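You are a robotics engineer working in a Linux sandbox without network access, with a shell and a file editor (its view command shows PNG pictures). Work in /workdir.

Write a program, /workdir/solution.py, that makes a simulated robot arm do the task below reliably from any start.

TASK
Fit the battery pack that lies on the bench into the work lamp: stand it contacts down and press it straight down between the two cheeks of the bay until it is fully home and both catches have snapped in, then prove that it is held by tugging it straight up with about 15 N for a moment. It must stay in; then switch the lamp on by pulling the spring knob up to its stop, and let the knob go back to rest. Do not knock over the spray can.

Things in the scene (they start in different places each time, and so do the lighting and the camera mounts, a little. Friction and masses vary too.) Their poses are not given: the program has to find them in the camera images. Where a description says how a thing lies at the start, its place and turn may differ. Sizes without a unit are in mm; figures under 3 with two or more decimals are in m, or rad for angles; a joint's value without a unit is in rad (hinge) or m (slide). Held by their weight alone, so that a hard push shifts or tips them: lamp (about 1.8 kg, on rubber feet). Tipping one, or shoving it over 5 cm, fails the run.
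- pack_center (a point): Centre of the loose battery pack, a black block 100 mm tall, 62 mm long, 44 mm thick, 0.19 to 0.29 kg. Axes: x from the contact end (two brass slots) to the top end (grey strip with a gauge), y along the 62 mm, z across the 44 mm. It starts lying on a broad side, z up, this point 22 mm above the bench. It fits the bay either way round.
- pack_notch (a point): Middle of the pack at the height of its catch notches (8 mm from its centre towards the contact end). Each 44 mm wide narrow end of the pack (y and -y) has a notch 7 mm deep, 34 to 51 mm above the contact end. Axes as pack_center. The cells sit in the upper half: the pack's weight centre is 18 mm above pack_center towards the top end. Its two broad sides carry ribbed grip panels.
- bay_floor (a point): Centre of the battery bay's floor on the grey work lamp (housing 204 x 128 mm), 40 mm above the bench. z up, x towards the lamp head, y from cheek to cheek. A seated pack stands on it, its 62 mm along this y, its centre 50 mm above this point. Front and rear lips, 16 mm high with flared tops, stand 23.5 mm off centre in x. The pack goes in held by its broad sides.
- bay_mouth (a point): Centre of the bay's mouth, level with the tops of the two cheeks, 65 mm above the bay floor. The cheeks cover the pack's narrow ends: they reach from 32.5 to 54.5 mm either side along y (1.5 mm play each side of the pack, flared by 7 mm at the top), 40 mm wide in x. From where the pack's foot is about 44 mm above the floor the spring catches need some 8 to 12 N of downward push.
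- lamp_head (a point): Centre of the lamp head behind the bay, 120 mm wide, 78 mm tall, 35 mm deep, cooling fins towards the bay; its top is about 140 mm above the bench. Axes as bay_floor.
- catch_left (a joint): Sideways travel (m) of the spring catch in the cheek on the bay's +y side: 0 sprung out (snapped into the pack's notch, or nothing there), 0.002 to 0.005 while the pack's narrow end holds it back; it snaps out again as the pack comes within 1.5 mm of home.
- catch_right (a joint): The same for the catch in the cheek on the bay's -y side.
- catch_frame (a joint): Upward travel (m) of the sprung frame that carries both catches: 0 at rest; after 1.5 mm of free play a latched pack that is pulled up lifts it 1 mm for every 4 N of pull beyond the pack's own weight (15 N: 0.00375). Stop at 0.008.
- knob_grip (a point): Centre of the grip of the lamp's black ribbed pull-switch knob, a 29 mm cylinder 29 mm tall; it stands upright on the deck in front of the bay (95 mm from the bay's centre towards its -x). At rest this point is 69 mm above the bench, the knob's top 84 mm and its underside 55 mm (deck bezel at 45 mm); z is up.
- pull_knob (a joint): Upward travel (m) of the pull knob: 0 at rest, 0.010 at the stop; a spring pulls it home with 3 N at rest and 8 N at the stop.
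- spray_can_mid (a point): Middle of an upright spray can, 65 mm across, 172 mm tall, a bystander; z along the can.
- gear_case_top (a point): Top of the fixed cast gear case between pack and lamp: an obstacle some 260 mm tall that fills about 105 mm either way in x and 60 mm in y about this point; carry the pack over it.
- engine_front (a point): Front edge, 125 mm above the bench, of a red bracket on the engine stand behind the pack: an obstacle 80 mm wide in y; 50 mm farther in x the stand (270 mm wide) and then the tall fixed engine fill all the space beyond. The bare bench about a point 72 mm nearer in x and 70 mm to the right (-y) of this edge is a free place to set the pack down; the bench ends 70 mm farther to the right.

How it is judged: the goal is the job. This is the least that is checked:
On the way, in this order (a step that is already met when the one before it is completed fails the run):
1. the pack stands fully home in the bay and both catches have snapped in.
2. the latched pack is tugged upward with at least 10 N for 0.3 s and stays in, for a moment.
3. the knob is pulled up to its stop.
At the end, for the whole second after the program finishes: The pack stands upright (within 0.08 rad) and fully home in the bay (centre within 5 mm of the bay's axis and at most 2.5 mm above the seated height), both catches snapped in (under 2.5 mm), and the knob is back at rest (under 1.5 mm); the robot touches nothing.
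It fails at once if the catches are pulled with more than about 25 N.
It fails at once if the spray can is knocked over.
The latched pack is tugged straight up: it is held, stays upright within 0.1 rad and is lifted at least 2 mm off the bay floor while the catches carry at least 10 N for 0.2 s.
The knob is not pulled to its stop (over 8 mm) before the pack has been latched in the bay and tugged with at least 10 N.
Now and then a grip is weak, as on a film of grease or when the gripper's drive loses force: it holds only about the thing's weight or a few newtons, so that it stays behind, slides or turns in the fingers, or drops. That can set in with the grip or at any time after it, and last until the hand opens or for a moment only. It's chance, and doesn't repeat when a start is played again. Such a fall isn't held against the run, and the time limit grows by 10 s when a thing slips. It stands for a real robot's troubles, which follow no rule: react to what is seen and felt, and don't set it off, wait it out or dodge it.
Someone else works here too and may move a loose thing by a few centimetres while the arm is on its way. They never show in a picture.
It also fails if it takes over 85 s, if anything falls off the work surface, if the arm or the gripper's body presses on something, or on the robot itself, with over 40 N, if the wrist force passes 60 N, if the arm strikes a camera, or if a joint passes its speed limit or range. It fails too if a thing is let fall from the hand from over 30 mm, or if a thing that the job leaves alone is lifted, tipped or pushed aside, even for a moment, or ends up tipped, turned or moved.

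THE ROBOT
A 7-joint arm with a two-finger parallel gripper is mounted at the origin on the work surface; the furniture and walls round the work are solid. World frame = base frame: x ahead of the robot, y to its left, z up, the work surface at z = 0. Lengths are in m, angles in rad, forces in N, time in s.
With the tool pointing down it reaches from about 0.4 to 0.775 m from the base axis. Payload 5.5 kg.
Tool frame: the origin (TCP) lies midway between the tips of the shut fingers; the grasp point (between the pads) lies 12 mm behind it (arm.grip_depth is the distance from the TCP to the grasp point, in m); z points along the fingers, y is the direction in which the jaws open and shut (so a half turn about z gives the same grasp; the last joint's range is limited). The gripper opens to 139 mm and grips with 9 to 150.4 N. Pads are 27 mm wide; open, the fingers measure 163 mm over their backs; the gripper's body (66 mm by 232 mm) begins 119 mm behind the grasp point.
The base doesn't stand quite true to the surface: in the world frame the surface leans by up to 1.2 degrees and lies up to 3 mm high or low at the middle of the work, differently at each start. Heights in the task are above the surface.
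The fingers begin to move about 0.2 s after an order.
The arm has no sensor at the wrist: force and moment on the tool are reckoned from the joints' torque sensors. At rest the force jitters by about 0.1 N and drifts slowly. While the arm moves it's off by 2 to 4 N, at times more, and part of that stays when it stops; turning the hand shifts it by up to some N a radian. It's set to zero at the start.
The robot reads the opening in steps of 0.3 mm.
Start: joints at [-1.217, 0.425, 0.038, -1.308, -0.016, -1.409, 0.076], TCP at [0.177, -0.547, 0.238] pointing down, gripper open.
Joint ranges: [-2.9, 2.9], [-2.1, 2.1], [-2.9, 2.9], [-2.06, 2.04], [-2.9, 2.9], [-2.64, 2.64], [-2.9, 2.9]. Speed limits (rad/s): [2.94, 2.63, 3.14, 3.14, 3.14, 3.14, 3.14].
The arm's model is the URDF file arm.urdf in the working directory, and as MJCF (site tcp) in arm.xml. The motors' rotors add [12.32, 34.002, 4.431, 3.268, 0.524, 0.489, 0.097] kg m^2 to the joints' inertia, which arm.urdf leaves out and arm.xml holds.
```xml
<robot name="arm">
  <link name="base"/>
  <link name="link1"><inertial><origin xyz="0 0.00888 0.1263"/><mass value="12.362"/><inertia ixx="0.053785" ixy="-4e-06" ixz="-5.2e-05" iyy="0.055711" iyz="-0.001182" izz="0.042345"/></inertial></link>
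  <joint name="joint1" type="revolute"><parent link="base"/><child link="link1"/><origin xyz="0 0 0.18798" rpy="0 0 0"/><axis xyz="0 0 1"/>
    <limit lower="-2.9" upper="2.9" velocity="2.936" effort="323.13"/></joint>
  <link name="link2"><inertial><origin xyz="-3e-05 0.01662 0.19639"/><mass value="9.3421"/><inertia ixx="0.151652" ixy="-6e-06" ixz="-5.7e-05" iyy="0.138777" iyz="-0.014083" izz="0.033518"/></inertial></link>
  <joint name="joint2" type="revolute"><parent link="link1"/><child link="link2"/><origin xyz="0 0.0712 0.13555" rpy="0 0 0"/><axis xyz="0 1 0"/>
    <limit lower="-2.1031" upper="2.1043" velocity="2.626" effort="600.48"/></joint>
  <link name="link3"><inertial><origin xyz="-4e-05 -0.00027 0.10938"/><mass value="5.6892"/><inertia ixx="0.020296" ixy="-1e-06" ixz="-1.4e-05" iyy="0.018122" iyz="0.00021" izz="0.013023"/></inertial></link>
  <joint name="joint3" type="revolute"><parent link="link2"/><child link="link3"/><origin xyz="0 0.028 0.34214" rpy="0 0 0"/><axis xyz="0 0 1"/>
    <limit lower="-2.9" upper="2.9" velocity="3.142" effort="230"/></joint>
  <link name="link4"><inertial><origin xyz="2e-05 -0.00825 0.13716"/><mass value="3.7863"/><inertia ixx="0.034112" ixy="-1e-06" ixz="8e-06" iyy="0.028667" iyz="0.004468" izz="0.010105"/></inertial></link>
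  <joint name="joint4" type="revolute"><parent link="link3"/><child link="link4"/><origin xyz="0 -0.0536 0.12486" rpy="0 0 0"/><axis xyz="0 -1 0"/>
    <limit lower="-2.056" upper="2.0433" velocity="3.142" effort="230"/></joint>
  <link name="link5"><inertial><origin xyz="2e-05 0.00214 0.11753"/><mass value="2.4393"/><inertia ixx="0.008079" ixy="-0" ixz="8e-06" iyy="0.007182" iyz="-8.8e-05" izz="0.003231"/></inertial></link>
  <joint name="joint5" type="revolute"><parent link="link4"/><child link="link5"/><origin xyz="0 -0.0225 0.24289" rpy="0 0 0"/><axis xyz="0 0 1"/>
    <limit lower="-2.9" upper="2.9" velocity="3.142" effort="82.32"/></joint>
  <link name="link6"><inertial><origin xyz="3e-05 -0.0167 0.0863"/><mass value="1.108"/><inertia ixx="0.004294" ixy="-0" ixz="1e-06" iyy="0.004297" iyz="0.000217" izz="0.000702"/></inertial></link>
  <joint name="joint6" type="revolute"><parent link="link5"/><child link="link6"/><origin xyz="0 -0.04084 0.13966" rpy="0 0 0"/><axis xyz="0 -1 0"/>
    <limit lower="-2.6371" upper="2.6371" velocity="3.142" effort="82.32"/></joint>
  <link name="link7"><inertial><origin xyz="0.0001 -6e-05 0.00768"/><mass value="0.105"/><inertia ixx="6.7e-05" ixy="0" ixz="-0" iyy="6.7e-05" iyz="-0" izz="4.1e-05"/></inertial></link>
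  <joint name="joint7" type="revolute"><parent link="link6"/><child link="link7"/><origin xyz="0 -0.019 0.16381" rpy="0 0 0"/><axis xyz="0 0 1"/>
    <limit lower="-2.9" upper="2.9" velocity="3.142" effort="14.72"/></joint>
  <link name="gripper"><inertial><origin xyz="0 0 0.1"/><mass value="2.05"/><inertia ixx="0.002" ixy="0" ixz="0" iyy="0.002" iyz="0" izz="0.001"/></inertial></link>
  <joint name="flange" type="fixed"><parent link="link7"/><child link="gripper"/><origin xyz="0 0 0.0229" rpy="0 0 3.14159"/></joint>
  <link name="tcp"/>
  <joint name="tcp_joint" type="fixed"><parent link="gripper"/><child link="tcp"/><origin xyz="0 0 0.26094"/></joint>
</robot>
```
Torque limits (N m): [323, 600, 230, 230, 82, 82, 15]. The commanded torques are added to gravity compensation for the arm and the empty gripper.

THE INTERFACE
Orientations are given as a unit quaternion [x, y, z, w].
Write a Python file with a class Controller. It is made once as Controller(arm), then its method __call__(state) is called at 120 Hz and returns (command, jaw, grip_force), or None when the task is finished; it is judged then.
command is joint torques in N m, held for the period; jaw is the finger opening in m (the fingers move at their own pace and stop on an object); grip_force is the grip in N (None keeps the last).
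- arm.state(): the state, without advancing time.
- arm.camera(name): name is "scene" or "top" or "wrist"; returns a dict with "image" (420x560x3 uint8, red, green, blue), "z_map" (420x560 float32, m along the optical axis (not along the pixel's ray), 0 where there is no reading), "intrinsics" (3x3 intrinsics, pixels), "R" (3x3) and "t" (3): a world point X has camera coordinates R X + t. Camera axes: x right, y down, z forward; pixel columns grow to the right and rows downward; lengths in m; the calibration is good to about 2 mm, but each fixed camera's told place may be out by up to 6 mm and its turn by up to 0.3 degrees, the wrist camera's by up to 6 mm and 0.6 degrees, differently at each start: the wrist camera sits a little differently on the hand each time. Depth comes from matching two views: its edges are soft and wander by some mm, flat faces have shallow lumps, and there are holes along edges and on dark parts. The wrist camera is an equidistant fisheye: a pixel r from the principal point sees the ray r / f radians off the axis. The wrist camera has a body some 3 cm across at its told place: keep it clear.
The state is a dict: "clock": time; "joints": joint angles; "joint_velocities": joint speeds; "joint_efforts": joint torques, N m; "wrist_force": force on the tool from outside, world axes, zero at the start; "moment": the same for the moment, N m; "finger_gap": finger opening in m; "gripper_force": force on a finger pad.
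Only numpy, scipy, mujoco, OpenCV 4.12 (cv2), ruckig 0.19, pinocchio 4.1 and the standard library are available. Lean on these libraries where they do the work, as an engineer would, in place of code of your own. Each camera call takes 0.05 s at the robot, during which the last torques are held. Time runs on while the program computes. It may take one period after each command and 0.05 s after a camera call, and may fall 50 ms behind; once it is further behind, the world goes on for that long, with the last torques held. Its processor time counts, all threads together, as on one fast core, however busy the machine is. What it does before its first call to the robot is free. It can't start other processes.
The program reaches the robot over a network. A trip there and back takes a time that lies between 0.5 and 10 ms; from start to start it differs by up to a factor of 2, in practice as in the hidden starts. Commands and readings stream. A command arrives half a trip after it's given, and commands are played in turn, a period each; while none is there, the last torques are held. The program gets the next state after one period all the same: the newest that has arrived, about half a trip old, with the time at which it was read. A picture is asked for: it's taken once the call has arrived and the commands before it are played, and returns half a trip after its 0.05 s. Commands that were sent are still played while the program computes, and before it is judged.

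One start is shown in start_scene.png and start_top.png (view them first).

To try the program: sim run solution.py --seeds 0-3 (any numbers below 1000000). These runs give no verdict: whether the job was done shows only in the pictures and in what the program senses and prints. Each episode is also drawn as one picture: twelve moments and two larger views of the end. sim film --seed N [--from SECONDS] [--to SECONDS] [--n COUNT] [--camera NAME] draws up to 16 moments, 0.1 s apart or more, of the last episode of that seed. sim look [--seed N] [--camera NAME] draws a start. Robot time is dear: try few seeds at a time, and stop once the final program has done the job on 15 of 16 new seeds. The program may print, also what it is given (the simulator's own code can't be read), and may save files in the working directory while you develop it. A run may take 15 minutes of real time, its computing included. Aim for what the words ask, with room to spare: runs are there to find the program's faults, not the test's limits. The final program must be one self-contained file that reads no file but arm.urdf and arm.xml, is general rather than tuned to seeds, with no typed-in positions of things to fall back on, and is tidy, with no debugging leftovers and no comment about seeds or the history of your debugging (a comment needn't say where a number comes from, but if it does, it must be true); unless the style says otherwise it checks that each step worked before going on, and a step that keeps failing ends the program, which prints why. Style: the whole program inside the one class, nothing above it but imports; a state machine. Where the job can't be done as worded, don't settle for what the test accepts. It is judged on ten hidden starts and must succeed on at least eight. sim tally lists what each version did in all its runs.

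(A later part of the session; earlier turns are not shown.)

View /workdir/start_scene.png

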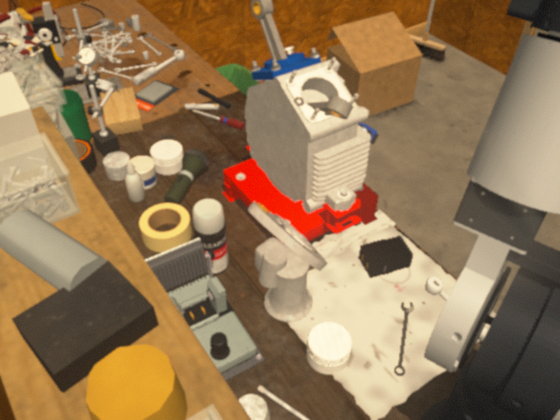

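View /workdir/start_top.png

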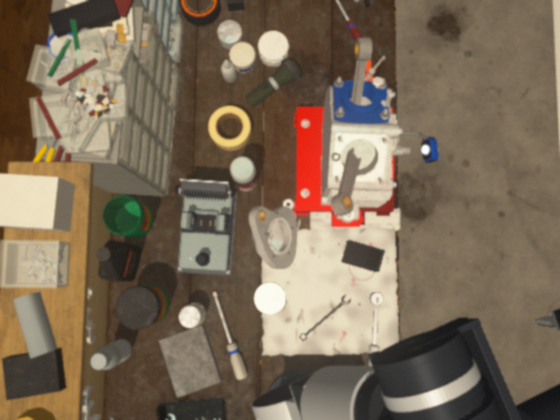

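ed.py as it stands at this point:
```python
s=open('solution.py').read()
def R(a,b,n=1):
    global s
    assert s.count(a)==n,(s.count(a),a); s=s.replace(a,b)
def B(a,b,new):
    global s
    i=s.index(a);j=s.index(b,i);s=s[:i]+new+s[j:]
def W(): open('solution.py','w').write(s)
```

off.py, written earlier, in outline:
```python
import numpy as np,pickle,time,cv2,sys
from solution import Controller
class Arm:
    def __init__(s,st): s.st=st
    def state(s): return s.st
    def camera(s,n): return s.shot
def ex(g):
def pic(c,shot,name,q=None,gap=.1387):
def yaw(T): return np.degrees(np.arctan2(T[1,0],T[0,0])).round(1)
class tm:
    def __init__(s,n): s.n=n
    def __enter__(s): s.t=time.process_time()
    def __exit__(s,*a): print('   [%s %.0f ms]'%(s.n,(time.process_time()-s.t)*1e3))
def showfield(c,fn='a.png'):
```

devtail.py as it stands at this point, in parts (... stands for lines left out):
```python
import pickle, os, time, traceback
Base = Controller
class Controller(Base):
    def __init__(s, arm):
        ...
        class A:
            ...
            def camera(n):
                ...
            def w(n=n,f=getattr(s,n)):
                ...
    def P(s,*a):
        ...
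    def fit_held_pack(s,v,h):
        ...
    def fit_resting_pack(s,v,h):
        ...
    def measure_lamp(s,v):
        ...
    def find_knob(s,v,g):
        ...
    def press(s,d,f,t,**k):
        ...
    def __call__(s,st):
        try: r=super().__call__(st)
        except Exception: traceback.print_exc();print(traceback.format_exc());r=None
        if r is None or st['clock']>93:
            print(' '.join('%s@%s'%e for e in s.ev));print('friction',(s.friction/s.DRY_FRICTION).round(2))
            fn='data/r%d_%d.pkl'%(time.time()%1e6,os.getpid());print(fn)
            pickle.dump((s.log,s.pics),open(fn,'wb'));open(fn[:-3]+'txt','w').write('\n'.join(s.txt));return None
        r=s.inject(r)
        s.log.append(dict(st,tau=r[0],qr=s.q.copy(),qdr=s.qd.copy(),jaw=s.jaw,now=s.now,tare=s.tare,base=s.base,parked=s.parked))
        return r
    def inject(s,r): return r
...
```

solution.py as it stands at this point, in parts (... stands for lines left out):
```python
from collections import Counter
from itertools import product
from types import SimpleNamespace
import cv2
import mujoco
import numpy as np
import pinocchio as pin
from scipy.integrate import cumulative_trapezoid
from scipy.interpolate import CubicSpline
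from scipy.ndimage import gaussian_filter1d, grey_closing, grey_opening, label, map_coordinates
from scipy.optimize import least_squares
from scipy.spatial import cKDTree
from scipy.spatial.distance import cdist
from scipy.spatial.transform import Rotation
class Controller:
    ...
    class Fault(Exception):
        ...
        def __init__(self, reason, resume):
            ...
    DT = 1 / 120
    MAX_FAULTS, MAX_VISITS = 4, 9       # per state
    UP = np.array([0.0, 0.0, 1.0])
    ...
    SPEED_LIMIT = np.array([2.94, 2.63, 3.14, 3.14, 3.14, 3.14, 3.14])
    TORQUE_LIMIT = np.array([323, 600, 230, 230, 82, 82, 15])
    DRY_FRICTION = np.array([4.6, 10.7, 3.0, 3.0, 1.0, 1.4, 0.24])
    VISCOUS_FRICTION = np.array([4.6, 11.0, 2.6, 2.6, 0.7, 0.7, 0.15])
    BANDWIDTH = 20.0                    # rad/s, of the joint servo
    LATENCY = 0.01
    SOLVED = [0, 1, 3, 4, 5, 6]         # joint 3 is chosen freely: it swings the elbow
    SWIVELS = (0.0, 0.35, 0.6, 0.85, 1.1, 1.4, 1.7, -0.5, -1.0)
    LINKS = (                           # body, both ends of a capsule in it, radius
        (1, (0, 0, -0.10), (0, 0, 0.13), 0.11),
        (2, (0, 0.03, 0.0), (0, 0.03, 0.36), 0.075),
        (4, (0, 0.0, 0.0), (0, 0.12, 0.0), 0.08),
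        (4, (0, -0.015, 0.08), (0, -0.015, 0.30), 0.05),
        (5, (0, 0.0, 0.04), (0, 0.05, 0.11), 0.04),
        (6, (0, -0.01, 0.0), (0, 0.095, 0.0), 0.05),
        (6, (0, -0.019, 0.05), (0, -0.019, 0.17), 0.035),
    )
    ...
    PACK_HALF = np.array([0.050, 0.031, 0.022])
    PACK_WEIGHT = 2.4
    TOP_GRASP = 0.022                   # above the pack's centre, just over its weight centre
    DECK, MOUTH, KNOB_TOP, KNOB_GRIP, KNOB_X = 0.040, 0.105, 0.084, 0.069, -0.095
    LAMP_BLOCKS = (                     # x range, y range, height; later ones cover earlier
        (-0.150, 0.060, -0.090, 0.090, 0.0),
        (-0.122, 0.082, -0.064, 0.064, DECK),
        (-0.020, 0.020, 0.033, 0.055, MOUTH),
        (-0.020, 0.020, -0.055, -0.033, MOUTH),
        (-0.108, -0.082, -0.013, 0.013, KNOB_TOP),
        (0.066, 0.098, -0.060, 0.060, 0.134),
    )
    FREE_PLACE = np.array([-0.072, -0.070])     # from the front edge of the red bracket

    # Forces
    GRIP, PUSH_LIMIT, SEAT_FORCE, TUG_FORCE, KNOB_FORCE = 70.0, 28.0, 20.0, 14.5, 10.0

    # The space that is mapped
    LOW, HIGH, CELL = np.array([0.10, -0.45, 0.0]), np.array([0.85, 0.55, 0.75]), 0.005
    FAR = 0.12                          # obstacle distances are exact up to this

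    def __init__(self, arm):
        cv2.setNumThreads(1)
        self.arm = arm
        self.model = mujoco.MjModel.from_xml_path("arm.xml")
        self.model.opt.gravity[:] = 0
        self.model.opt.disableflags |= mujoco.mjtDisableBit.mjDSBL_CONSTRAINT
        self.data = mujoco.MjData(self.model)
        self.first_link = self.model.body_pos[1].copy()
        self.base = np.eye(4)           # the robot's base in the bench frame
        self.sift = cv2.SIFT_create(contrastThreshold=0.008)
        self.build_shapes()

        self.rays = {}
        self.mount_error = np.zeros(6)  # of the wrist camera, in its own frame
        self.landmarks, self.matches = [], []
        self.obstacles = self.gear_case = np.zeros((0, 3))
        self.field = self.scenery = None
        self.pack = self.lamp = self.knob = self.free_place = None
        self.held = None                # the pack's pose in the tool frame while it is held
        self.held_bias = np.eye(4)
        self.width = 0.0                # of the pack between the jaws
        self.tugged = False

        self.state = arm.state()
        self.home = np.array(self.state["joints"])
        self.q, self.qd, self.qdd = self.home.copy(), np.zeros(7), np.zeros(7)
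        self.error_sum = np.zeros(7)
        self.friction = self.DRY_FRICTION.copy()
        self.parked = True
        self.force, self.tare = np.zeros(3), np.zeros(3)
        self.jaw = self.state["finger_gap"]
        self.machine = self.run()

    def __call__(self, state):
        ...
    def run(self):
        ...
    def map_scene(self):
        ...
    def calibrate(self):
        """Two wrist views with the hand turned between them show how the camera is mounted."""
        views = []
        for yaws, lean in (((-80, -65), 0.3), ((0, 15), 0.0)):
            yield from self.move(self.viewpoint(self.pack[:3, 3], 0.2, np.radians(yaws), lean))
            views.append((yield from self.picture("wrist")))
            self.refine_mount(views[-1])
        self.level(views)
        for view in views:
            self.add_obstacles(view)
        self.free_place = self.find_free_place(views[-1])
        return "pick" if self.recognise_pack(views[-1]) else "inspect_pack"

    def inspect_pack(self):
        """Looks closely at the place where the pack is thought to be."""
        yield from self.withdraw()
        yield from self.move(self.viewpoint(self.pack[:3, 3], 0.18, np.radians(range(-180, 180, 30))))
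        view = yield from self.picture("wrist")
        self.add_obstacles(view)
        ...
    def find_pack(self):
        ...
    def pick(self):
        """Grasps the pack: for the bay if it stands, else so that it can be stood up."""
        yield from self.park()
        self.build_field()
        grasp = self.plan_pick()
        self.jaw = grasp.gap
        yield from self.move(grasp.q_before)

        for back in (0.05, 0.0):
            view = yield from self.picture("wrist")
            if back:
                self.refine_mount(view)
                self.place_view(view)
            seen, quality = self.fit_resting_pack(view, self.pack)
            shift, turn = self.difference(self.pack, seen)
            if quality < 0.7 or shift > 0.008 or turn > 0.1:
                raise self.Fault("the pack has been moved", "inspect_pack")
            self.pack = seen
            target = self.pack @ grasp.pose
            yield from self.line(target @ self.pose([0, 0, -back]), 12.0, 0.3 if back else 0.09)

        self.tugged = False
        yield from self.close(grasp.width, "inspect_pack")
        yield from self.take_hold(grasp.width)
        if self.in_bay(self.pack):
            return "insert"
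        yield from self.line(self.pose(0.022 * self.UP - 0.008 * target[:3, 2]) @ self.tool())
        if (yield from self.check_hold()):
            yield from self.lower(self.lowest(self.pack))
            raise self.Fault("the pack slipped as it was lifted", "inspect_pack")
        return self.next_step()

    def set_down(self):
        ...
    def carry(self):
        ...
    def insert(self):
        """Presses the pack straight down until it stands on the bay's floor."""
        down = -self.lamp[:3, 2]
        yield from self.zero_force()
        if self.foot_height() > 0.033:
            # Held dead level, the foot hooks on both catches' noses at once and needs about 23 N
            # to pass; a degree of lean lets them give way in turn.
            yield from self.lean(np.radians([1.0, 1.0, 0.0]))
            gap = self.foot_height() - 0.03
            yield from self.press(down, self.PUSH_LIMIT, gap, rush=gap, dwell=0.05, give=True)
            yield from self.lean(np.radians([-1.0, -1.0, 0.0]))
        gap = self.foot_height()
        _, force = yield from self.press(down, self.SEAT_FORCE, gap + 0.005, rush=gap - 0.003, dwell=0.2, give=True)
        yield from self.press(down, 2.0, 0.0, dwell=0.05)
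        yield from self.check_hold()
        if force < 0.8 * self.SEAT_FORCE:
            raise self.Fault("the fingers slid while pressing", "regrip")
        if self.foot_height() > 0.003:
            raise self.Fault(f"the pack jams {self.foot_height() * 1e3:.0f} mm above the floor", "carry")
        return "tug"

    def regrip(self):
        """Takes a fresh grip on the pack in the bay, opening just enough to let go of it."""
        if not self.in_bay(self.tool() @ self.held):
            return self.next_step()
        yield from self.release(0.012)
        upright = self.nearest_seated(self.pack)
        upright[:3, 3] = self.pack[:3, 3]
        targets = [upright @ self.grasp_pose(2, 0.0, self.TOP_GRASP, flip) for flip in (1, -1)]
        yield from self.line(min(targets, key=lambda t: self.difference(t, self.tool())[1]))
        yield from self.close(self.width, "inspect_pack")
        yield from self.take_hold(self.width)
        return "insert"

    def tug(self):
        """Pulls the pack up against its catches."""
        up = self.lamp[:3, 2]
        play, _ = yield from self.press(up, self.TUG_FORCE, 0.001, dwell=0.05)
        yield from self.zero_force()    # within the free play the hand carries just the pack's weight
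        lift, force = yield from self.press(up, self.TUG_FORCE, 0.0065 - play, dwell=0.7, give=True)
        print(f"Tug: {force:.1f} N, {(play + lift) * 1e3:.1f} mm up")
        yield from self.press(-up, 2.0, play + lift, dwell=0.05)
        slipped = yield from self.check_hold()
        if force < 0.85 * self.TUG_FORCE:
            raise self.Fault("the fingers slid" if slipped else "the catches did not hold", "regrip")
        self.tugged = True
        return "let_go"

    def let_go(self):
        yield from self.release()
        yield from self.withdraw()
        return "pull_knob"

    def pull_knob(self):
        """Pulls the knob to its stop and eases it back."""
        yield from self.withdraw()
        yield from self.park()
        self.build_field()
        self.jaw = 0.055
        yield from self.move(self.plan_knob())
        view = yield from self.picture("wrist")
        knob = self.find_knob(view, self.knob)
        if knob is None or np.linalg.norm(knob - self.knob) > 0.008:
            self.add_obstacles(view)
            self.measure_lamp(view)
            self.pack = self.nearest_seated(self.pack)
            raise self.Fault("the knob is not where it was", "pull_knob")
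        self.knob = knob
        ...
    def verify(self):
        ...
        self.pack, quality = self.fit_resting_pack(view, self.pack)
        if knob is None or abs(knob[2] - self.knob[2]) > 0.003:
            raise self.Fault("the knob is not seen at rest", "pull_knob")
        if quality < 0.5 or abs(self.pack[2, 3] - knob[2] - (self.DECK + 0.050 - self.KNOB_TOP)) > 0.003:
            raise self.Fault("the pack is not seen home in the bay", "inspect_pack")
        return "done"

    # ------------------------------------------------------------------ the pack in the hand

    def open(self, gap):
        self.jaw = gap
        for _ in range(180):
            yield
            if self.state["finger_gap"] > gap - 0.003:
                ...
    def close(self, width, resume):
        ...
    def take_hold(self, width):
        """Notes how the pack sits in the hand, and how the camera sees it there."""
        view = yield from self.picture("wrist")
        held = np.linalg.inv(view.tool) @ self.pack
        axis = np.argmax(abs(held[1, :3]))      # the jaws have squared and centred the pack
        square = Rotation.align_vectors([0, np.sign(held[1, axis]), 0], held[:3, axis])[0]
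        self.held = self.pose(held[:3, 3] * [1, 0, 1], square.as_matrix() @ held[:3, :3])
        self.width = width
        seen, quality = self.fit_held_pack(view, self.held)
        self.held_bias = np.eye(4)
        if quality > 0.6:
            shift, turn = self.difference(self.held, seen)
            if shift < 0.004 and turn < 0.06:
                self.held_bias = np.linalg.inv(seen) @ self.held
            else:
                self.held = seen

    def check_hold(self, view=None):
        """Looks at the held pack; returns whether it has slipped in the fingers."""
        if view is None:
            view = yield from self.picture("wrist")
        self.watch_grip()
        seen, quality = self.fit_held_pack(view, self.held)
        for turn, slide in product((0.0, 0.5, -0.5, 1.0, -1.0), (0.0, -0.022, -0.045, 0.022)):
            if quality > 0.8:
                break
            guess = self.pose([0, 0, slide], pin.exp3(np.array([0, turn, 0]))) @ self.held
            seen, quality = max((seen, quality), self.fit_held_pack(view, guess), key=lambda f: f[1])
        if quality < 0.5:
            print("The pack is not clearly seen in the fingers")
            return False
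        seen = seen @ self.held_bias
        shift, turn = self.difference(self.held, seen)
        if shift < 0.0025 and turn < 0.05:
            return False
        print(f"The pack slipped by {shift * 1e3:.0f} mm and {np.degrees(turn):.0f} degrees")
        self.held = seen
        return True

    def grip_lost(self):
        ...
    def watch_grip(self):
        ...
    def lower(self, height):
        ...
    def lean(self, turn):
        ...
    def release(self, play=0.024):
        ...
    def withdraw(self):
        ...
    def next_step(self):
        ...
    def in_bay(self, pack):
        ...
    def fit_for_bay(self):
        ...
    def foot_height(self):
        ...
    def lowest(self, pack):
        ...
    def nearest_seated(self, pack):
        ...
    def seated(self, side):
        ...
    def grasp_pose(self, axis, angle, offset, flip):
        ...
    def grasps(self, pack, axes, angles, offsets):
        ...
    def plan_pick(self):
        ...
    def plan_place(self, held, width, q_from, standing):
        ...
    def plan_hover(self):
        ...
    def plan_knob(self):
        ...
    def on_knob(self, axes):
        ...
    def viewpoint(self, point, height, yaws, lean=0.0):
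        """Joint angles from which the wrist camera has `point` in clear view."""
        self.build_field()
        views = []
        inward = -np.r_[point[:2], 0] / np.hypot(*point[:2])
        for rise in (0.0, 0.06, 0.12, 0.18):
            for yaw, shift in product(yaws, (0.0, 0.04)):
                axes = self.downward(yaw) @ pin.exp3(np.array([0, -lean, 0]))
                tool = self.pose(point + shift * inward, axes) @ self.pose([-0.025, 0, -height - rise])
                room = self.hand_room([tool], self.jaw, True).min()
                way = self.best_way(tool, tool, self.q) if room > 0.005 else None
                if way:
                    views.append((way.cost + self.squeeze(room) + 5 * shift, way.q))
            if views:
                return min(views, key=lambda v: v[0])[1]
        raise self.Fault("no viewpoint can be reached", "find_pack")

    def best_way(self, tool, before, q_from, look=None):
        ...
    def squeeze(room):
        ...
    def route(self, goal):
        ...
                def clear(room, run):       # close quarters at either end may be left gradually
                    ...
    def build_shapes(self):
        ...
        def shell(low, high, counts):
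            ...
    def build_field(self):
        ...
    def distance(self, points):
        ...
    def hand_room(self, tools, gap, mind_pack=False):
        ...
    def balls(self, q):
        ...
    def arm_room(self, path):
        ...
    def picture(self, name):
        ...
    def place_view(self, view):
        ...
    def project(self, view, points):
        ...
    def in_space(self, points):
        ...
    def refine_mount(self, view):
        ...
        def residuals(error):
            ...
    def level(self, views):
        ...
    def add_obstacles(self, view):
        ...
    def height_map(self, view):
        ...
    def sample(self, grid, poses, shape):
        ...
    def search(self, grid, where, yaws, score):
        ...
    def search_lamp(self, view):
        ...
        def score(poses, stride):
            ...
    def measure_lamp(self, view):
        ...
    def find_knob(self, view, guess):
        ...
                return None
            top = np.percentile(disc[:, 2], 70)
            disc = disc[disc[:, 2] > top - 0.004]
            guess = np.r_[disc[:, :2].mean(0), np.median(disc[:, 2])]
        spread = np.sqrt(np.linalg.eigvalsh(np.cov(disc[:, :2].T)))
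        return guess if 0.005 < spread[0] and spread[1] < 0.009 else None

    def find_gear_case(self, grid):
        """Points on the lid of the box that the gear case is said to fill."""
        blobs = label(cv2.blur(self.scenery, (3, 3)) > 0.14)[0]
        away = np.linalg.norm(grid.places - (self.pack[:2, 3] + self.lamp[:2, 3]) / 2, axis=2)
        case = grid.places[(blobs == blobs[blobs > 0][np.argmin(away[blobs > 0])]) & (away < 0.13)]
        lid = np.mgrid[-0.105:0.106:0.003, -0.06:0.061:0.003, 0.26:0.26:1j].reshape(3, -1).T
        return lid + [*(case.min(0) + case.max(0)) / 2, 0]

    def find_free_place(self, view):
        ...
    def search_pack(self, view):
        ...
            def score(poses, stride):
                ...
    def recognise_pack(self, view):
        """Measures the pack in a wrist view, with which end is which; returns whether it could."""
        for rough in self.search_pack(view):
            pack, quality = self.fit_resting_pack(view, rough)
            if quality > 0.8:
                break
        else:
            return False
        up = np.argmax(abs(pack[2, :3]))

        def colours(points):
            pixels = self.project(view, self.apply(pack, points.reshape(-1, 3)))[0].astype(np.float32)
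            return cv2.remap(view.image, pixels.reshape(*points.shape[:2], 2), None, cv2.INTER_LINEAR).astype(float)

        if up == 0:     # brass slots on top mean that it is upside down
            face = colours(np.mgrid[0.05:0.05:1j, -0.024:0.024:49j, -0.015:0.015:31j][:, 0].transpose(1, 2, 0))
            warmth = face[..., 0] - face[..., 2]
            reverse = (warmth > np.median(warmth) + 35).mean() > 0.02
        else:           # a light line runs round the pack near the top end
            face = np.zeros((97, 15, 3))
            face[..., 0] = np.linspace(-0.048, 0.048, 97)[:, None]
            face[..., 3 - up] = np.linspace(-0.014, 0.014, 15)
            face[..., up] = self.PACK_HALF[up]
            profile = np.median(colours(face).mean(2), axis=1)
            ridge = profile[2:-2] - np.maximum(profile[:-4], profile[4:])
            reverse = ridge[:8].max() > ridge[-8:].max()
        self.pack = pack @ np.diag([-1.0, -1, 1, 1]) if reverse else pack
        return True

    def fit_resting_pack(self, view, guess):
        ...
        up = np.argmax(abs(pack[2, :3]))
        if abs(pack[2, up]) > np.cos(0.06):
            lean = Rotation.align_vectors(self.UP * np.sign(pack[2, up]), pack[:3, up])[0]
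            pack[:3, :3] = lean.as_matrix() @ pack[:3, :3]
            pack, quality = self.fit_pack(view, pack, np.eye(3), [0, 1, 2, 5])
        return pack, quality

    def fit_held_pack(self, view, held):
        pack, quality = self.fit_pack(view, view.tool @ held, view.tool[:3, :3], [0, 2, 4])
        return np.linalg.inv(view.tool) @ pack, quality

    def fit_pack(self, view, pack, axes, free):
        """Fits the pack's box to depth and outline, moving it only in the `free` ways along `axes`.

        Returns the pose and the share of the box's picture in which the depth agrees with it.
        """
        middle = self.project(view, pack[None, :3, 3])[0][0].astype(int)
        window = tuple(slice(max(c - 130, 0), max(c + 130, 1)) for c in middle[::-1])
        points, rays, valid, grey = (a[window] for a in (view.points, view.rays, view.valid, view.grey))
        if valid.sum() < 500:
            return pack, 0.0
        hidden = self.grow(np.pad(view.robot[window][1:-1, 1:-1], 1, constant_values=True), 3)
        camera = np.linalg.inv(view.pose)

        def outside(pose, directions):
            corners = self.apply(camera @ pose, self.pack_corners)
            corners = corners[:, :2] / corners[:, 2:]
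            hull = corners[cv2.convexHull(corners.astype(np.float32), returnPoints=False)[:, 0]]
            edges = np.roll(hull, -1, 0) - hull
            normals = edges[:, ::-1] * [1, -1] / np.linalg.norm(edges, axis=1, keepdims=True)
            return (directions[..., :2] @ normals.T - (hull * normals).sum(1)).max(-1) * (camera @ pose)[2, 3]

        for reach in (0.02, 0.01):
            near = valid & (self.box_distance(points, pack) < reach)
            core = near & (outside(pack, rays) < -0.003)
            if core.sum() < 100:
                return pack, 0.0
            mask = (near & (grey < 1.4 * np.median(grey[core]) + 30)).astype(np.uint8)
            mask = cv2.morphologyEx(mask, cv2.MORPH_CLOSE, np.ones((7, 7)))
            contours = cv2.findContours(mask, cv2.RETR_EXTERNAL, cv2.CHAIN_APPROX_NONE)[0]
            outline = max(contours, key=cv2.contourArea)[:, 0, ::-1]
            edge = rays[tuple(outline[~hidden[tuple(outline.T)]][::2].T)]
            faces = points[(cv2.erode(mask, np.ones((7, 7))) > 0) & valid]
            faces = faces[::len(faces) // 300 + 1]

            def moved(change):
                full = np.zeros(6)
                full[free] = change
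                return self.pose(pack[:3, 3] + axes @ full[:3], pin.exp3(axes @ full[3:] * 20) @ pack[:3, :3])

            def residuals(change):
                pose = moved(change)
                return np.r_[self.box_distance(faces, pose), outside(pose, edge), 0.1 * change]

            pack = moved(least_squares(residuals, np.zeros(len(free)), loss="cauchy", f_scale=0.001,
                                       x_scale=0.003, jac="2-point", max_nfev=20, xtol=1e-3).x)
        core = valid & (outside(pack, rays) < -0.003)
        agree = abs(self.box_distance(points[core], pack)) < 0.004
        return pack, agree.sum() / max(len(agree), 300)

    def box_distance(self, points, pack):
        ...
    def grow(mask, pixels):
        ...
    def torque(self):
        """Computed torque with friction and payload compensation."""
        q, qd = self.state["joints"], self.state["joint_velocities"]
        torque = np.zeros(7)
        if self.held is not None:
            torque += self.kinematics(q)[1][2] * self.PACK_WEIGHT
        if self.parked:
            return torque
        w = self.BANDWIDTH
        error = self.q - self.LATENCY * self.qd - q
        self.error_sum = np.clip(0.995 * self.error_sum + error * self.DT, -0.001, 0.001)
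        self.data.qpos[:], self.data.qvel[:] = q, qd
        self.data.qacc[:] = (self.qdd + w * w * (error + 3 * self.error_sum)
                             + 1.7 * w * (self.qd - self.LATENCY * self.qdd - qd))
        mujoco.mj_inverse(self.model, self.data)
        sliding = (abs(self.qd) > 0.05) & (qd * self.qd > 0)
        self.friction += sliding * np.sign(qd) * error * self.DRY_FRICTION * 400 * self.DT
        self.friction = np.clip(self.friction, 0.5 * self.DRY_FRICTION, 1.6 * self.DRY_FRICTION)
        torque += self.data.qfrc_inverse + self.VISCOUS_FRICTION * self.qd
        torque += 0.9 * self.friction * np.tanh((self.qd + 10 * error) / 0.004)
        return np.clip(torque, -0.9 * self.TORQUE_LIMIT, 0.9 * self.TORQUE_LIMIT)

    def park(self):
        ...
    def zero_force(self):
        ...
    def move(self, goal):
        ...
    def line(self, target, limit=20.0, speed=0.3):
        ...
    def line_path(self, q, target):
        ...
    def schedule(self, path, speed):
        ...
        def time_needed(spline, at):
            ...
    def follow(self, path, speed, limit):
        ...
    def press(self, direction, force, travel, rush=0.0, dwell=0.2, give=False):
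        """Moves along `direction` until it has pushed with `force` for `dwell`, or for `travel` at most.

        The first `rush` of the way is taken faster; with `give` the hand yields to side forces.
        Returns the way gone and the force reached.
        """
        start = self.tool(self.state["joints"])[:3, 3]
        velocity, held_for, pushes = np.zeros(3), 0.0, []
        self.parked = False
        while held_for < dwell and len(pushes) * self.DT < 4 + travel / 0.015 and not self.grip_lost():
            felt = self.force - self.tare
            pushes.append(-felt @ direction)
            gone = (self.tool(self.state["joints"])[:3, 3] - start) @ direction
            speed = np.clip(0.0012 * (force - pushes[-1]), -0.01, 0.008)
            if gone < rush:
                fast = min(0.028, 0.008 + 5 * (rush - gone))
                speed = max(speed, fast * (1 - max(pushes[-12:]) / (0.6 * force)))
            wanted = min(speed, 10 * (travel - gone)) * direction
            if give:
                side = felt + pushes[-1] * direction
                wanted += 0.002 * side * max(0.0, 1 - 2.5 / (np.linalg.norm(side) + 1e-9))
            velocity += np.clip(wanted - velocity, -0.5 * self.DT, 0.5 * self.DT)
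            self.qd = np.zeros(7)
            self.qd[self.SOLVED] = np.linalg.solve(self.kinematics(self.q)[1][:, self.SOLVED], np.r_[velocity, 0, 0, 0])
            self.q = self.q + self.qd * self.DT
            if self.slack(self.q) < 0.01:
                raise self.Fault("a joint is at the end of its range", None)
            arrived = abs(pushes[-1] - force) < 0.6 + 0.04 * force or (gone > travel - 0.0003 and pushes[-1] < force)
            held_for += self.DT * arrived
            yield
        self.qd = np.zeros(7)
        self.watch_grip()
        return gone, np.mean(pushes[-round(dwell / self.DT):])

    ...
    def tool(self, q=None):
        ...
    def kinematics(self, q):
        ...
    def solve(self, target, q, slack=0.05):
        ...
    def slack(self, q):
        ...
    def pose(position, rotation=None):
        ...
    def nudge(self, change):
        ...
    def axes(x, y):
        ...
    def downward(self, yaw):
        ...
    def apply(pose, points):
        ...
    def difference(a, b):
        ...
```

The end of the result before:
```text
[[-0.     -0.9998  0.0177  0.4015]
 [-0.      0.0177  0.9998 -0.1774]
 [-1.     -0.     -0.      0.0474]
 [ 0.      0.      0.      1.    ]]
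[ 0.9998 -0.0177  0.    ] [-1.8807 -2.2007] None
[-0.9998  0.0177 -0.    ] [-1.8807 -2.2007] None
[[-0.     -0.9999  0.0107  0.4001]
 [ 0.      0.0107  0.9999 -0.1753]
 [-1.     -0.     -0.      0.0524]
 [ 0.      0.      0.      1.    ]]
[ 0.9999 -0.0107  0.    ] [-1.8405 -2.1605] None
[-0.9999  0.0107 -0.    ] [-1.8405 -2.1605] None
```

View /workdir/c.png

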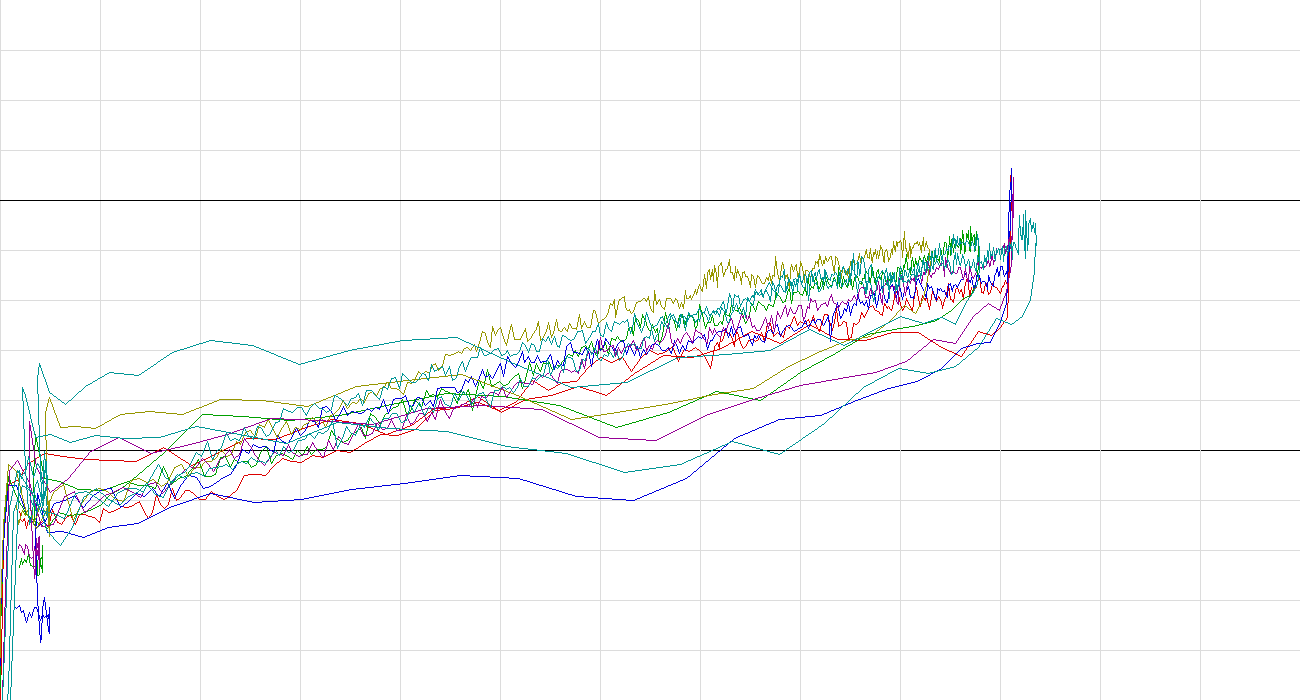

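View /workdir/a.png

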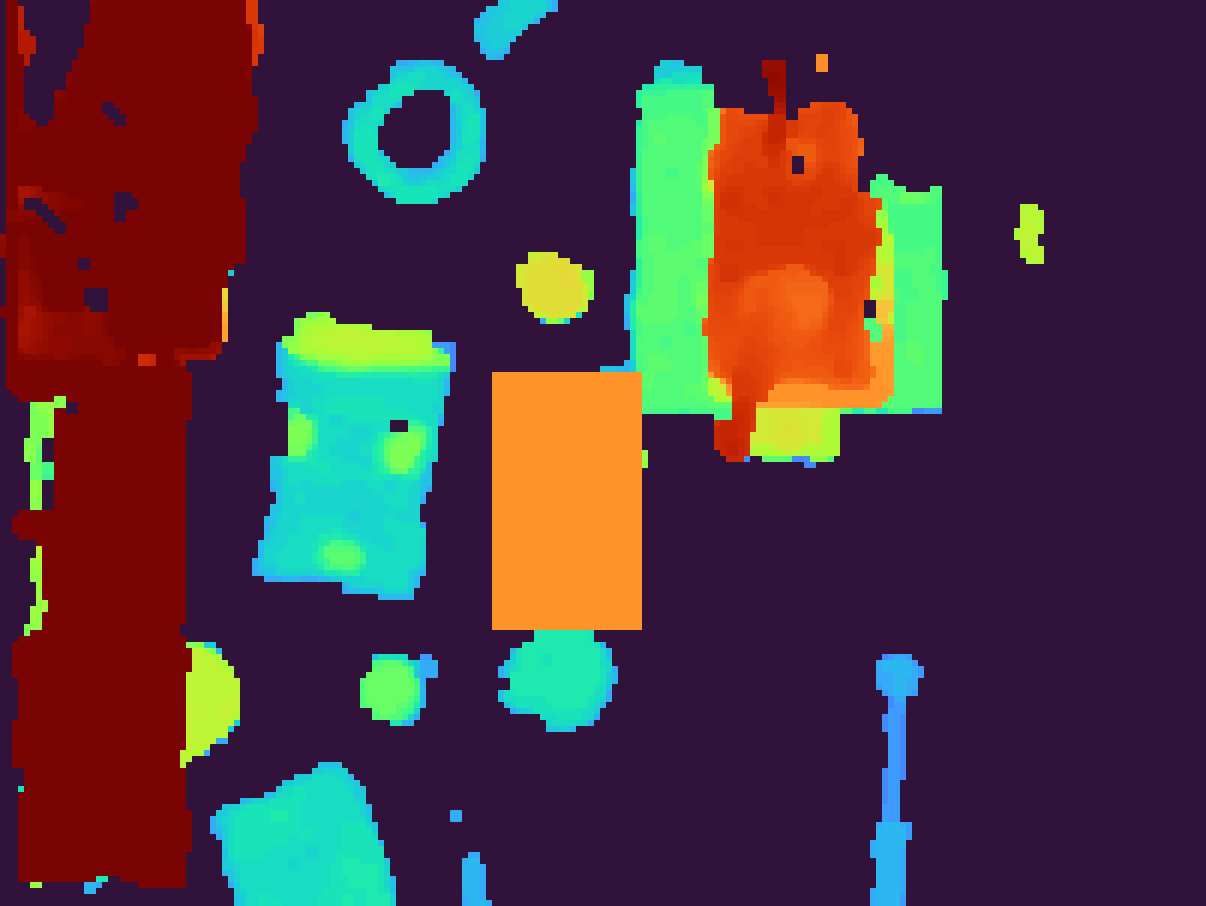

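```bash
cd /workdir; python - <<'E'
from ed import *
# level again after each calibration update
R("""        views = []
        for yaws, lean in (((-80""","""        views = self.survey = []
        for yaws, lean in (((-80""")
R("self.landmarks, self.matches = [], []","self.survey, self.landmarks, self.matches = [], [], []")
R("""                self.refine_mount(view)
                self.place_view(view)
""","""                self.refine_mount(view)
                self.level(self.survey)
                self.place_view(view)
""")
B("        yield from self.line(self.pose(0.022 * self.UP","        return self.next_step()",'''        lift = 0.025 * self.UP - 0.008 * target[:3, 2]
        yield from self.line(self.pose(lift) @ self.tool())
        if (yield from self.check_hold()):
            yield from self.zero_force()
            way = np.linalg.norm(lift)
            yield from self.press(-lift / way, 10.0, way, rush=way, dwell=0.05)
            self.held = None
            yield from self.open(grasp.gap)
            raise self.Fault("the pack slipped as it was lifted", "inspect_pack")
''')
B("        yield from self.zero_force()\n        yield from self.close(0.029","    # ------------------------------------------------------------------ the pack in",'''        yield from self.zero_force()
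        yield from self.close(0.029, "pull_knob")

        lift, force = yield from self.press(up, self.KNOB_FORCE, 0.0108, rush=0.008, dwell=0.25, give=True)
        self.load = force
        travel = self.heights_on_deck((yield from self.picture("wrist")))[0]
        self.load = 0.0
        print(f"Knob: {force:.1f} N, seen {travel * 1e3:.1f} mm up")
        yield from self.press(-up, 1.0, lift, rush=lift - 0.002, dwell=0.05, give=True)
        yield from self.open(0.055)
        if not travel > 0.009:
            raise self.Fault("the knob did not come up to its stop", "pull_knob")
        return "verify"

    def verify(self):
        """Backs off and checks that the pack is home and the knob at rest."""
        yield from self.withdraw()
        middle = (self.knob + self.pack[:3, 3]) / 2
        yield from self.move(self.viewpoint(middle, 0.16, np.radians(range(-180, 180, 30))))
        view = yield from self.picture("wrist")
        self.measure_lamp(view)
        self.pack = self.nearest_seated(self.pack)
        knob, pack = self.heights_on_deck(view)
        print(f"At the end the knob is {knob * 1e3:.1f} mm and the pack {pack * 1e3:.1f} mm up")
        if not abs(pack) < 0.0025:
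            raise self.Fault("the pack is not seen home in the bay", "inspect_pack")
        if not abs(knob) < 0.002:
            raise self.Fault("the knob is not seen at rest", "pull_knob")
        return "done"

''')
R("    def find_gear_case(",'''    def heights_on_deck(self, view):
        """How far the knob and the pack stand above their rest, measured against the lamp's deck."""
        x, y, z = self.apply(np.linalg.inv(self.lamp), view.points[view.valid]).T
        knob = self.apply(np.linalg.inv(self.lamp), self.knob)
        from_knob = np.hypot(x - knob[0], y - knob[1])
        deck, knob, pack = (np.median(z[where]) if where.sum() > 20 else np.nan for where in (
            (from_knob > 0.026) & (abs(x + 0.08) < 0.036) & (abs(y) < 0.056) & (abs(z - self.DECK) < 0.01),
            (from_knob < 0.009) & (abs(z - self.KNOB_TOP) < 0.02),
            (abs(x) < 0.013) & (abs(y) < 0.02)))
        return knob - deck - (self.KNOB_TOP - self.DECK), pack - deck - 2 * self.PACK_HALF[0]

    def find_gear_case(''')
R("20.0, 14.5, 10.0","20.0, 14.5, 11.5")
R("""        self.tugged = False

""","""        self.load = 0.0                 # a downward pull on the empty hand, to be carried
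        self.tugged = False

""")
R("""        torque = np.zeros(7)
        if self.held is not None:
            torque += self.kinematics(q)[1][2] * self.PACK_WEIGHT
""","""        torque = self.kinematics(q)[1][2] * (self.load if self.held is None else self.PACK_WEIGHT)
""")
B("        seen, quality = self.fit_held_pack(view, self.held)\n        for turn","        if quality < 0.5:",'''        down = view.tool[:3, :3].T @ -self.UP * [1, 0, 1]
        pivot = self.pose([0, 0, -self.arm.grip_depth])
        if self.in_bay(view.tool @ self.held):
            slips = [self.pose(slide * down) for slide in (-0.015, -0.03, -0.045, 0.012)]
        else:
            slips = [self.pose(slide * down) @ pivot @ self.nudge(np.array([0, 0, 0, 0, turn, 0])) @ np.linalg.inv(pivot)
                     for turn in (0.0, 0.4, -0.4, 0.9, -0.9) for slide in (0.012, 0.028)]
        seen, quality = self.fit_held_pack(view, self.held)
        for slip in slips:
            if quality > 0.9:
                break
            seen, quality = max((seen, quality), self.fit_held_pack(view, slip @ self.held), key=lambda fit: fit[1])
''')
R("if shift < 0.0025 and turn < 0.05:","if shift < 0.0035 and turn < 0.06:")
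B("    def fit_held_pack","    def fit_pack",'''    def fit_held_pack(self, view, held):
        """Fits the pack in the jaws' plane; the quality also asks that all of it be accounted for."""
        pack = view.tool @ held
        if self.in_bay(pack):       # the cheeks keep it upright, and hide most of it
            pack, quality = self.fit_pack(view, pack, view.tool[:3, :3], [0, 2])
            return np.linalg.inv(view.tool) @ pack, quality
        local = self.apply(np.linalg.inv(view.tool), view.points[view.valid])
        between = ((abs(local[:, 1]) < self.width / 2 - 0.005) & (np.linalg.norm(local, axis=1) < 0.09)
                   & (view.points[view.valid][:, 2] > max(0.01, self.lowest(view.tool @ self.held) - 0.01)))
        pack, quality = self.fit_pack(view, pack, view.tool[:3, :3], [0, 2, 4])
        covered = self.beyond_outline(view, pack, view.rays[view.valid][between]) < 0.004
        return np.linalg.inv(view.tool) @ pack, quality * covered.sum() / max(len(covered), 1)

    def beyond_outline(self, view, pack, rays):
        """By how much each ray misses the pack's box (negative if it hits)."""
        pose = np.linalg.inv(view.pose) @ pack
        corners = self.apply(pose, self.pack_corners)
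        corners = corners[:, :2] / corners[:, 2:]
        hull = corners[cv2.convexHull(corners.astype(np.float32), returnPoints=False)[:, 0]]
        edges = np.roll(hull, -1, 0) - hull
        normals = edges[:, ::-1] * [1, -1] / np.linalg.norm(edges, axis=1, keepdims=True)
        return (normals @ rays.T[:2] - (hull * normals).sum(1)[:, None]).max(0) * pose[2, 3]

''')
B("        camera = np.linalg.inv(view.pose)\n\n        def outside","        for reach in","""
        def inside(pose):
            return valid & (self.beyond_outline(view, pose, rays.reshape(-1, 3)).reshape(valid.shape) < -0.003)

""")
R("core = near & (outside(pack, rays) < -0.003)","core = near & inside(pack)")
R("outside(pose, edge)","self.beyond_outline(view, pose, edge)")
R("""        core = valid & (outside(pack, rays) < -0.003)
        agree = abs(self.box_distance(points[core], pack)) < 0.004""","""        agree = abs(self.box_distance(points[inside(pack)], pack)) < 0.004""")
B("        def colours(points)","        self.pack = pack @ np.diag",'''        def shades(points):
            pixels = self.project(view, self.apply(pack, points.reshape(-1, 3)))[0]
            return map_coordinates(view.grey, pixels.T[::-1], output=float, order=1).reshape(points.shape[:-1])

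        if up == 0:     # the top end has a light strip in its middle
            face = shades(np.mgrid[0.05:0.05:1j, -0.004:0.004:9j, -0.017:0.017:35j][:, 0].transpose(1, 2, 0))
            reverse = face[:, 13:22].mean() < 1.3 * np.median(face[:, np.r_[:5, -5:0]]) + 8
        else:           # a light line runs round the pack near the top end
            face = np.zeros((97, 21, 3))
            face[..., 0] = np.linspace(-0.048, 0.048, 97)[:, None]
            face[..., 3 - up] = np.linspace(-0.016, 0.016, 21)
            face[..., up] = self.PACK_HALF[up]
            profile = shades(face).mean(1)
            ridge = profile[2:-2] - np.maximum(profile[:-4], profile[4:])
            reverse = ridge[:8].max() > ridge[-8:].max()
''')
R("""            speed = np.clip(0.0012 * (force - pushes[-1]), -0.01, 0.008)""","""            gain = 0.0008 if held_for else 0.0025
            speed = np.clip(gain * (force - pushes[-1]), -0.01, 0.008)""")
W()
E
cat > t9.py <<'E'
from off import *
import glob,solution,re
src=open('solution.py').read().replace("        self.pack = pack @ np.diag","        print('   ends',up,(face[:,13:22].mean().round(),np.median(face[:,np.r_[:5,-5:0]]).round()) if up==0 else (ridge[:8].max().round(1),ridge[-8:].max().round(1)),end=' ')\n        self.pack = pack @ np.diag")
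ns={};exec(src,ns);C=ns['Controller']
for fn in sorted(glob.glob('data/r*.pkl')):
    log,pics=pickle.load(open(fn,'rb'));c=C(Arm(log[0]));print(fn);last=None
    for p in pics[2:]:
        c.base=p['base'];c.model.body_pos[1]=c.apply(c.base,c.first_link);c.model.body_quat[1]=np.roll(solution.Rotation.from_matrix(c.base[:3,:3]).as_quat(),1)
        c.mount_error=p['mount'];c.held=p['held'];c.pack=p['pack'];c.lamp=p['lamp'];c.width=p['gap']
        if p['name']!='wrist': continue
        v=pic(c,p,'wrist',p['q'],p['gap'])
        if p['now'] in('calibrate','inspect_pack'): print(c.recognise_pack(v),c.pack[:3,0].round(1))
        elif c.held is not None:
            t=time.process_time();q=c.fit_held_pack(v,c.held)[1];r=ex(c.check_hold(v))
            if r or q<.95: print('  ',p['now'],p['t_'],'q %.2f'%q,r,'%.2fs'%(time.process_time()-t),c.held[:3,3]-p['held'][:3,3])
        elif p['now']=='verify':
            c.knob=c.apply(c.lamp,np.array([-.095,0,.084]));print('   verify',np.array(c.heights_on_deck(v))*1e3)
E
OMP_NUM_THREADS=1 python t9.py
```

```text
data/r219131_1598.pkl
   ends 2 (np.float64(67.7), np.float64(0.4)) True [-0.5 -0.9  0. ]
   ends 0 (np.float64(204.0), np.float64(74.0)) True [ 0. -0.  1.]
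   verify [-0.0336  0.0421]
data/r219559_1737.pkl
   ends 2 (np.float64(70.2), np.float64(0.2)) True [-0.6 -0.8 -0. ]
data/r219644_1735.pkl
   ends 2 (np.float64(81.1), np.float64(0.3)) True [-0.9 -0.5  0. ]
   ends 0 (np.float64(94.0), np.float64(22.0)) True [-0. -0.  1.]
data/r219647_1732.pkl
   ends 2 (np.float64(49.8), np.float64(1.4)) True [-0.7 -0.7 -0. ]
   ends 2 (np.float64(78.0), np.float64(0.6)) True [-0.7 -0.7 -0. ]
   ends 0 (np.float64(223.0), np.float64(50.0)) True [-0.  0.  1.]
data/r219649_1733.pkl
   ends 2 (np.float64(66.1), np.float64(0.4)) True [-0.9 -0.5  0. ]
   ends 0 (np.float64(225.0), np.float64(67.0)) True [0. 0. 1.]
The pack slipped by 8 mm and 0 degrees
   insert 26.7583 q 1.00 True 0.08s [ 0.0002  0.     -0.008 ]
   verify [-0.0609 -0.0304]
data/r219823_1866.pkl
   ends 2 (np.float64(79.4), np.float64(0.1)) True [-0.8 -0.6  0. ]
   ends 0 (np.float64(93.0), np.float64(22.0)) True [ 0. -0.  1.]
data/r219828_1865.pkl
   ends 2 (np.float64(57.4), np.float64(1.4)) True [-0.7 -0.7  0. ]
   ends 2 (np.float64(76.6), np.float64(1.2)) True [-0.7 -0.7  0. ]
   ends 0 (np.float64(223.0), np.float64(56.0)) True [-0. -0.  1.]
data/r219967_1966.pkl
   ends 2 (np.float64(45.5), np.float64(1.7)) True [-0.7 -0.7  0. ]
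   ends 2 (np.float64(87.7), np.float64(1.3)) True [-0.7 -0.7  0. ]
   ends 0 (np.float64(225.0), np.float64(54.0)) True [ 0. -0.  1.]
The pack slipped by 30 mm and 1 degrees
   pick 20.375 q 0.37 True 0.29s [0.0002 0.     0.0299]
The pack slipped by 56 mm and 2 degrees
   pick 27.725 q 0.14 True 0.74s [ 0.0565 -0.      0.0006]
data/r219975_1970.pkl
   ends 2 (np.float64(88.0), np.float64(0.2)) True [-0.8 -0.6 -0. ]
   ends 0 (np.float64(96.0), np.float64(21.0)) True [-0. -0.  1.]
   verify [ 0.0423 -0.0055]
data/r219993_1967.pkl
   ends 2 (np.float64(88.6), np.float64(0.5)) True [-0.3 -1.   0. ]
   ends 0 (np.float64(233.0), np.float64(55.0)) True [0. 0. 1.]
   verify [-0.1003  0.0428]
data/r220038_2014.pkl
   ends 2 (np.float64(75.2), np.float64(0.6)) True [-0.7 -0.7 -0. ]
   ends 2 (np.float64(69.9), np.float64(0.3)) True [-0.7 -0.7  0. ]
   ends 0 (np.float64(117.0), np.float64(22.0)) True [0. 0. 1.]
   ends 0 (np.float64(117.0), np.float64(21.0)) True [-0.  0.  1.]
   ends 0 (np.float64(118.0), np.float64(21.0)) True [0. 0. 1.]
data/r220078_2006.pkl
   ends 2 (np.float64(38.7), np.float64(0.1)) True [-0.4 -0.9 -0. ]
   ends 0 (np.float64(134.0), np.float64(29.0)) True [0. 0. 1.]
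   verify [-0.3138 -0.4329]
data/r220121_2034.pkl
   ends 2 (np.float64(69.2), np.float64(0.2)) True [-0.6 -0.8  0. ]
The pack slipped by 29 mm and 1 degrees
   pick 7.8417 q 0.72 True 0.24s [-0.013   0.      0.0258]
The pack slipped by 49 mm and 15 degrees
   pick 11.6083 q 0.62 True 0.92s [ 0.0364 -0.      0.0322]
   ends 2 (np.float64(103.2), np.float64(0.1)) True [-0.6 -0.8 -0. ]
   ends 0 (np.float64(125.0), np.float64(21.0)) True [-0.  0.  1.]
   ends 0 (np.float64(122.0), np.float64(21.0)) True [0. 0. 1.]
   ends 0 (np.float64(124.0), np.float64(21.0)) True [ 0. -0.  1.]
data/r220145_2022.pkl
   ends 2 (np.float64(78.3), np.float64(-0.7)) True [-0.8 -0.7 -0. ]
   ends 2 (np.float64(41.0), np.float64(0.5)) True [-0.7 -0.7 -0. ]
   ends 0 (np.float64(172.0), np.float64(77.0)) True [0. 0. 1.]
   verify [0.0621 0.2612]
   ends 0 (np.float64(210.0), np.float64(82.0)) True [ 0. -0.  1.]
   verify [0.0973 0.4438]
```

```bash
cd /workdir; sed -i "s/st\['clock'\]>93/st['clock']>83/" devtail.py; cat solution.py devtail.py > dev.py; sim run dev.py --seeds 4,8,11,13,15,20,23,27 | grep -v drawn
```

```text
seed 4: ran (39.63 s, 2.52 s of it while the program computed)
  peaks (forces smoothed over 0.04 s; joint_speed as a share of its limit): {'wrist_N': 19.42, 'joint_speed': 0.7}
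  printed:
    Tug: 14.2 N, 4.8 mm up
    Knob: 11.5 N, seen 9.7 mm up
    At the end the knob is -0.4 mm and the pack -0.2 mm up
    Done after 38.2 s
    map_scene@0.0 calibrate@0.0 pick@3.0 set_down@7.2 inspect_pack@11.1 pick@13.6 carry@17.2 insert@21.3 tug@27.1 let_go@29.6 pull_knob@30.6 verify@36.4
    friction [1.19 1.21 0.91 1.12 1.06 1.16 1.1 ]
    data/r220476_2229.pkl
seed 8: ran (40.37 s, 2.83 s of it while the program computed)
  peaks (forces smoothed over 0.04 s; joint_speed as a share of its limit): {'wrist_N': 20.15, 'joint_speed': 0.7}; upsets: ['pack was moved 16 mm at 3.9 s']
  printed:
    4.9 s, pick: the pack has been moved
    Tug: 14.1 N, 4.9 mm up
    Knob: 11.0 N, seen 10.1 mm up
    At the end the knob is 0.1 mm and the pack 0.2 mm up
    Done after 38.9 s
    map_scene@0.0 calibrate@0.0 pick@3.2 inspect_pack@4.9 pick@5.9 set_down@9.2 inspect_pack@13.2 pick@15.7 carry@19.0 insert@22.1 tug@27.8 let_go@30.5 pull_knob@31.5 verify@37.2
    friction [1.14 1.2  0.91 1.14 1.06 1.13 1.12]
    data/r220480_2230.pkl
seed 11: ran (39.66 s, 2.56 s of it while the program computed)
  peaks (forces smoothed over 0.04 s; joint_speed as a share of its limit): {'wrist_N': 18.15, 'joint_speed': 0.7}
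  printed:
    Tug: 14.1 N, 4.8 mm up
    Knob: 11.0 N, seen 9.7 mm up
    At the end the knob is -0.5 mm and the pack -0.2 mm up
    Done after 38.2 s
    map_scene@0.0 calibrate@0.0 pick@3.2 set_down@7.3 inspect_pack@11.6 pick@14.1 carry@17.5 insert@21.1 tug@27.0 let_go@29.6 pull_knob@30.6 verify@36.3
    friction [1.18 1.24 0.95 1.14 1.07 1.11 1.1 ]
    data/r220474_2228.pkl
seed 13: ran (39.05 s, 2.48 s of it while the program computed)
  peaks (forces smoothed over 0.04 s; joint_speed as a share of its limit): {'wrist_N': 18.13, 'joint_speed': 0.7}; upsets: ['pack was moved 32 mm at 1.2 s']
  printed:
    Tug: 14.1 N, 5.1 mm up
    Knob: 11.5 N, seen 10.1 mm up
    At the end the knob is 0.3 mm and the pack 0.3 mm up
    Done after 37.6 s
    map_scene@0.0 calibrate@0.0 pick@3.2 set_down@7.3 inspect_pack@11.5 pick@13.8 carry@17.2 insert@20.8 tug@26.8 let_go@29.5 pull_knob@30.5 verify@36.0
    friction [1.17 1.19 0.97 1.14 1.06 1.12 1.15]
    data/r220478_2231.pkl
seed 15: ran (38.98 s, 2.52 s of it while the program computed)
  peaks (forces smoothed over 0.04 s; joint_speed as a share of its limit): {'wrist_N': 20.3, 'joint_speed': 0.7}
  printed:
    Tug: 14.1 N, 5.1 mm up
    Knob: 9.2 N, seen 9.7 mm up
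    At the end the knob is -0.6 mm and the pack -0.3 mm up
    Done after 37.4 s
    map_scene@0.0 calibrate@0.0 pick@3.1 set_down@7.4 inspect_pack@11.8 pick@14.1 carry@17.5 insert@20.6 tug@26.4 let_go@29.2 pull_knob@30.2 verify@35.8
    friction [1.17 1.18 0.92 1.11 1.06 1.19 1.07]
    data/r220562_2260.pkl
seed 20: ran (39.13 s, 2.71 s of it while the program computed)
  peaks (forces smoothed over 0.04 s; joint_speed as a share of its limit): {'wrist_N': 19.58, 'joint_speed': 0.7}; upsets: ['pack was moved 26 mm at 1.1 s']
  printed:
    Tug: 14.1 N, 4.9 mm up
    Knob: 10.7 N, seen 9.8 mm up
    At the end the knob is -0.1 mm and the pack -0.3 mm up
    Done after 37.5 s
    map_scene@0.0 calibrate@0.0 pick@3.1 set_down@7.5 inspect_pack@11.4 pick@13.5 carry@16.9 insert@20.6 tug@26.2 let_go@29.0 pull_knob@30.0 verify@35.6
    friction [1.17 1.18 0.92 1.12 1.05 1.15 1.07]
    data/r220561_2263.pkl
seed 23: ran (39.44 s, 2.32 s of it while the program computed)
  peaks (forces smoothed over 0.04 s; joint_speed as a share of its limit): {'wrist_N': 19.66, 'joint_speed': 0.7}; upsets: ['pack was moved 27 mm at 1.0 s']
  printed:
    The pack slipped by 2 mm and 3 degrees
    Tug: 14.2 N, 4.7 mm up
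    Knob: 11.6 N, seen 9.8 mm up
    At the end the knob is -0.1 mm and the pack -0.1 mm up
    Done after 38.0 s
    map_scene@0.0 calibrate@0.0 pick@3.0 set_down@7.0 inspect_pack@11.7 pick@14.2 carry@17.6 insert@21.5 tug@27.3 let_go@29.8 pull_knob@30.8 verify@36.4
    friction [1.15 1.23 0.93 1.13 1.1  1.12 1.17]
    data/r220568_2271.pkl
seed 27: ran (40.38 s, 2.57 s of it while the program computed)
  peaks (forces smoothed over 0.04 s; joint_speed as a share of its limit): {'wrist_N': 20.81, 'joint_speed': 0.7}; upsets: ['pack was moved 32 mm at 1.2 s']
  printed:
    Tug: 14.2 N, 4.9 mm up
    Knob: 11.5 N, seen 10.4 mm up
    At the end the knob is 0.3 mm and the pack 0.3 mm up
    Done after 38.9 s
    map_scene@0.0 calibrate@0.0 pick@3.6 set_down@7.7 inspect_pack@12.2 pick@15.0 carry@18.4 insert@22.1 tug@27.9 let_go@30.5 pull_knob@31.5 verify@37.3
    friction [1.17 1.22 0.89 1.12 1.05 1.19 1.13]
    data/r220566_2279.pkl
8 run
```

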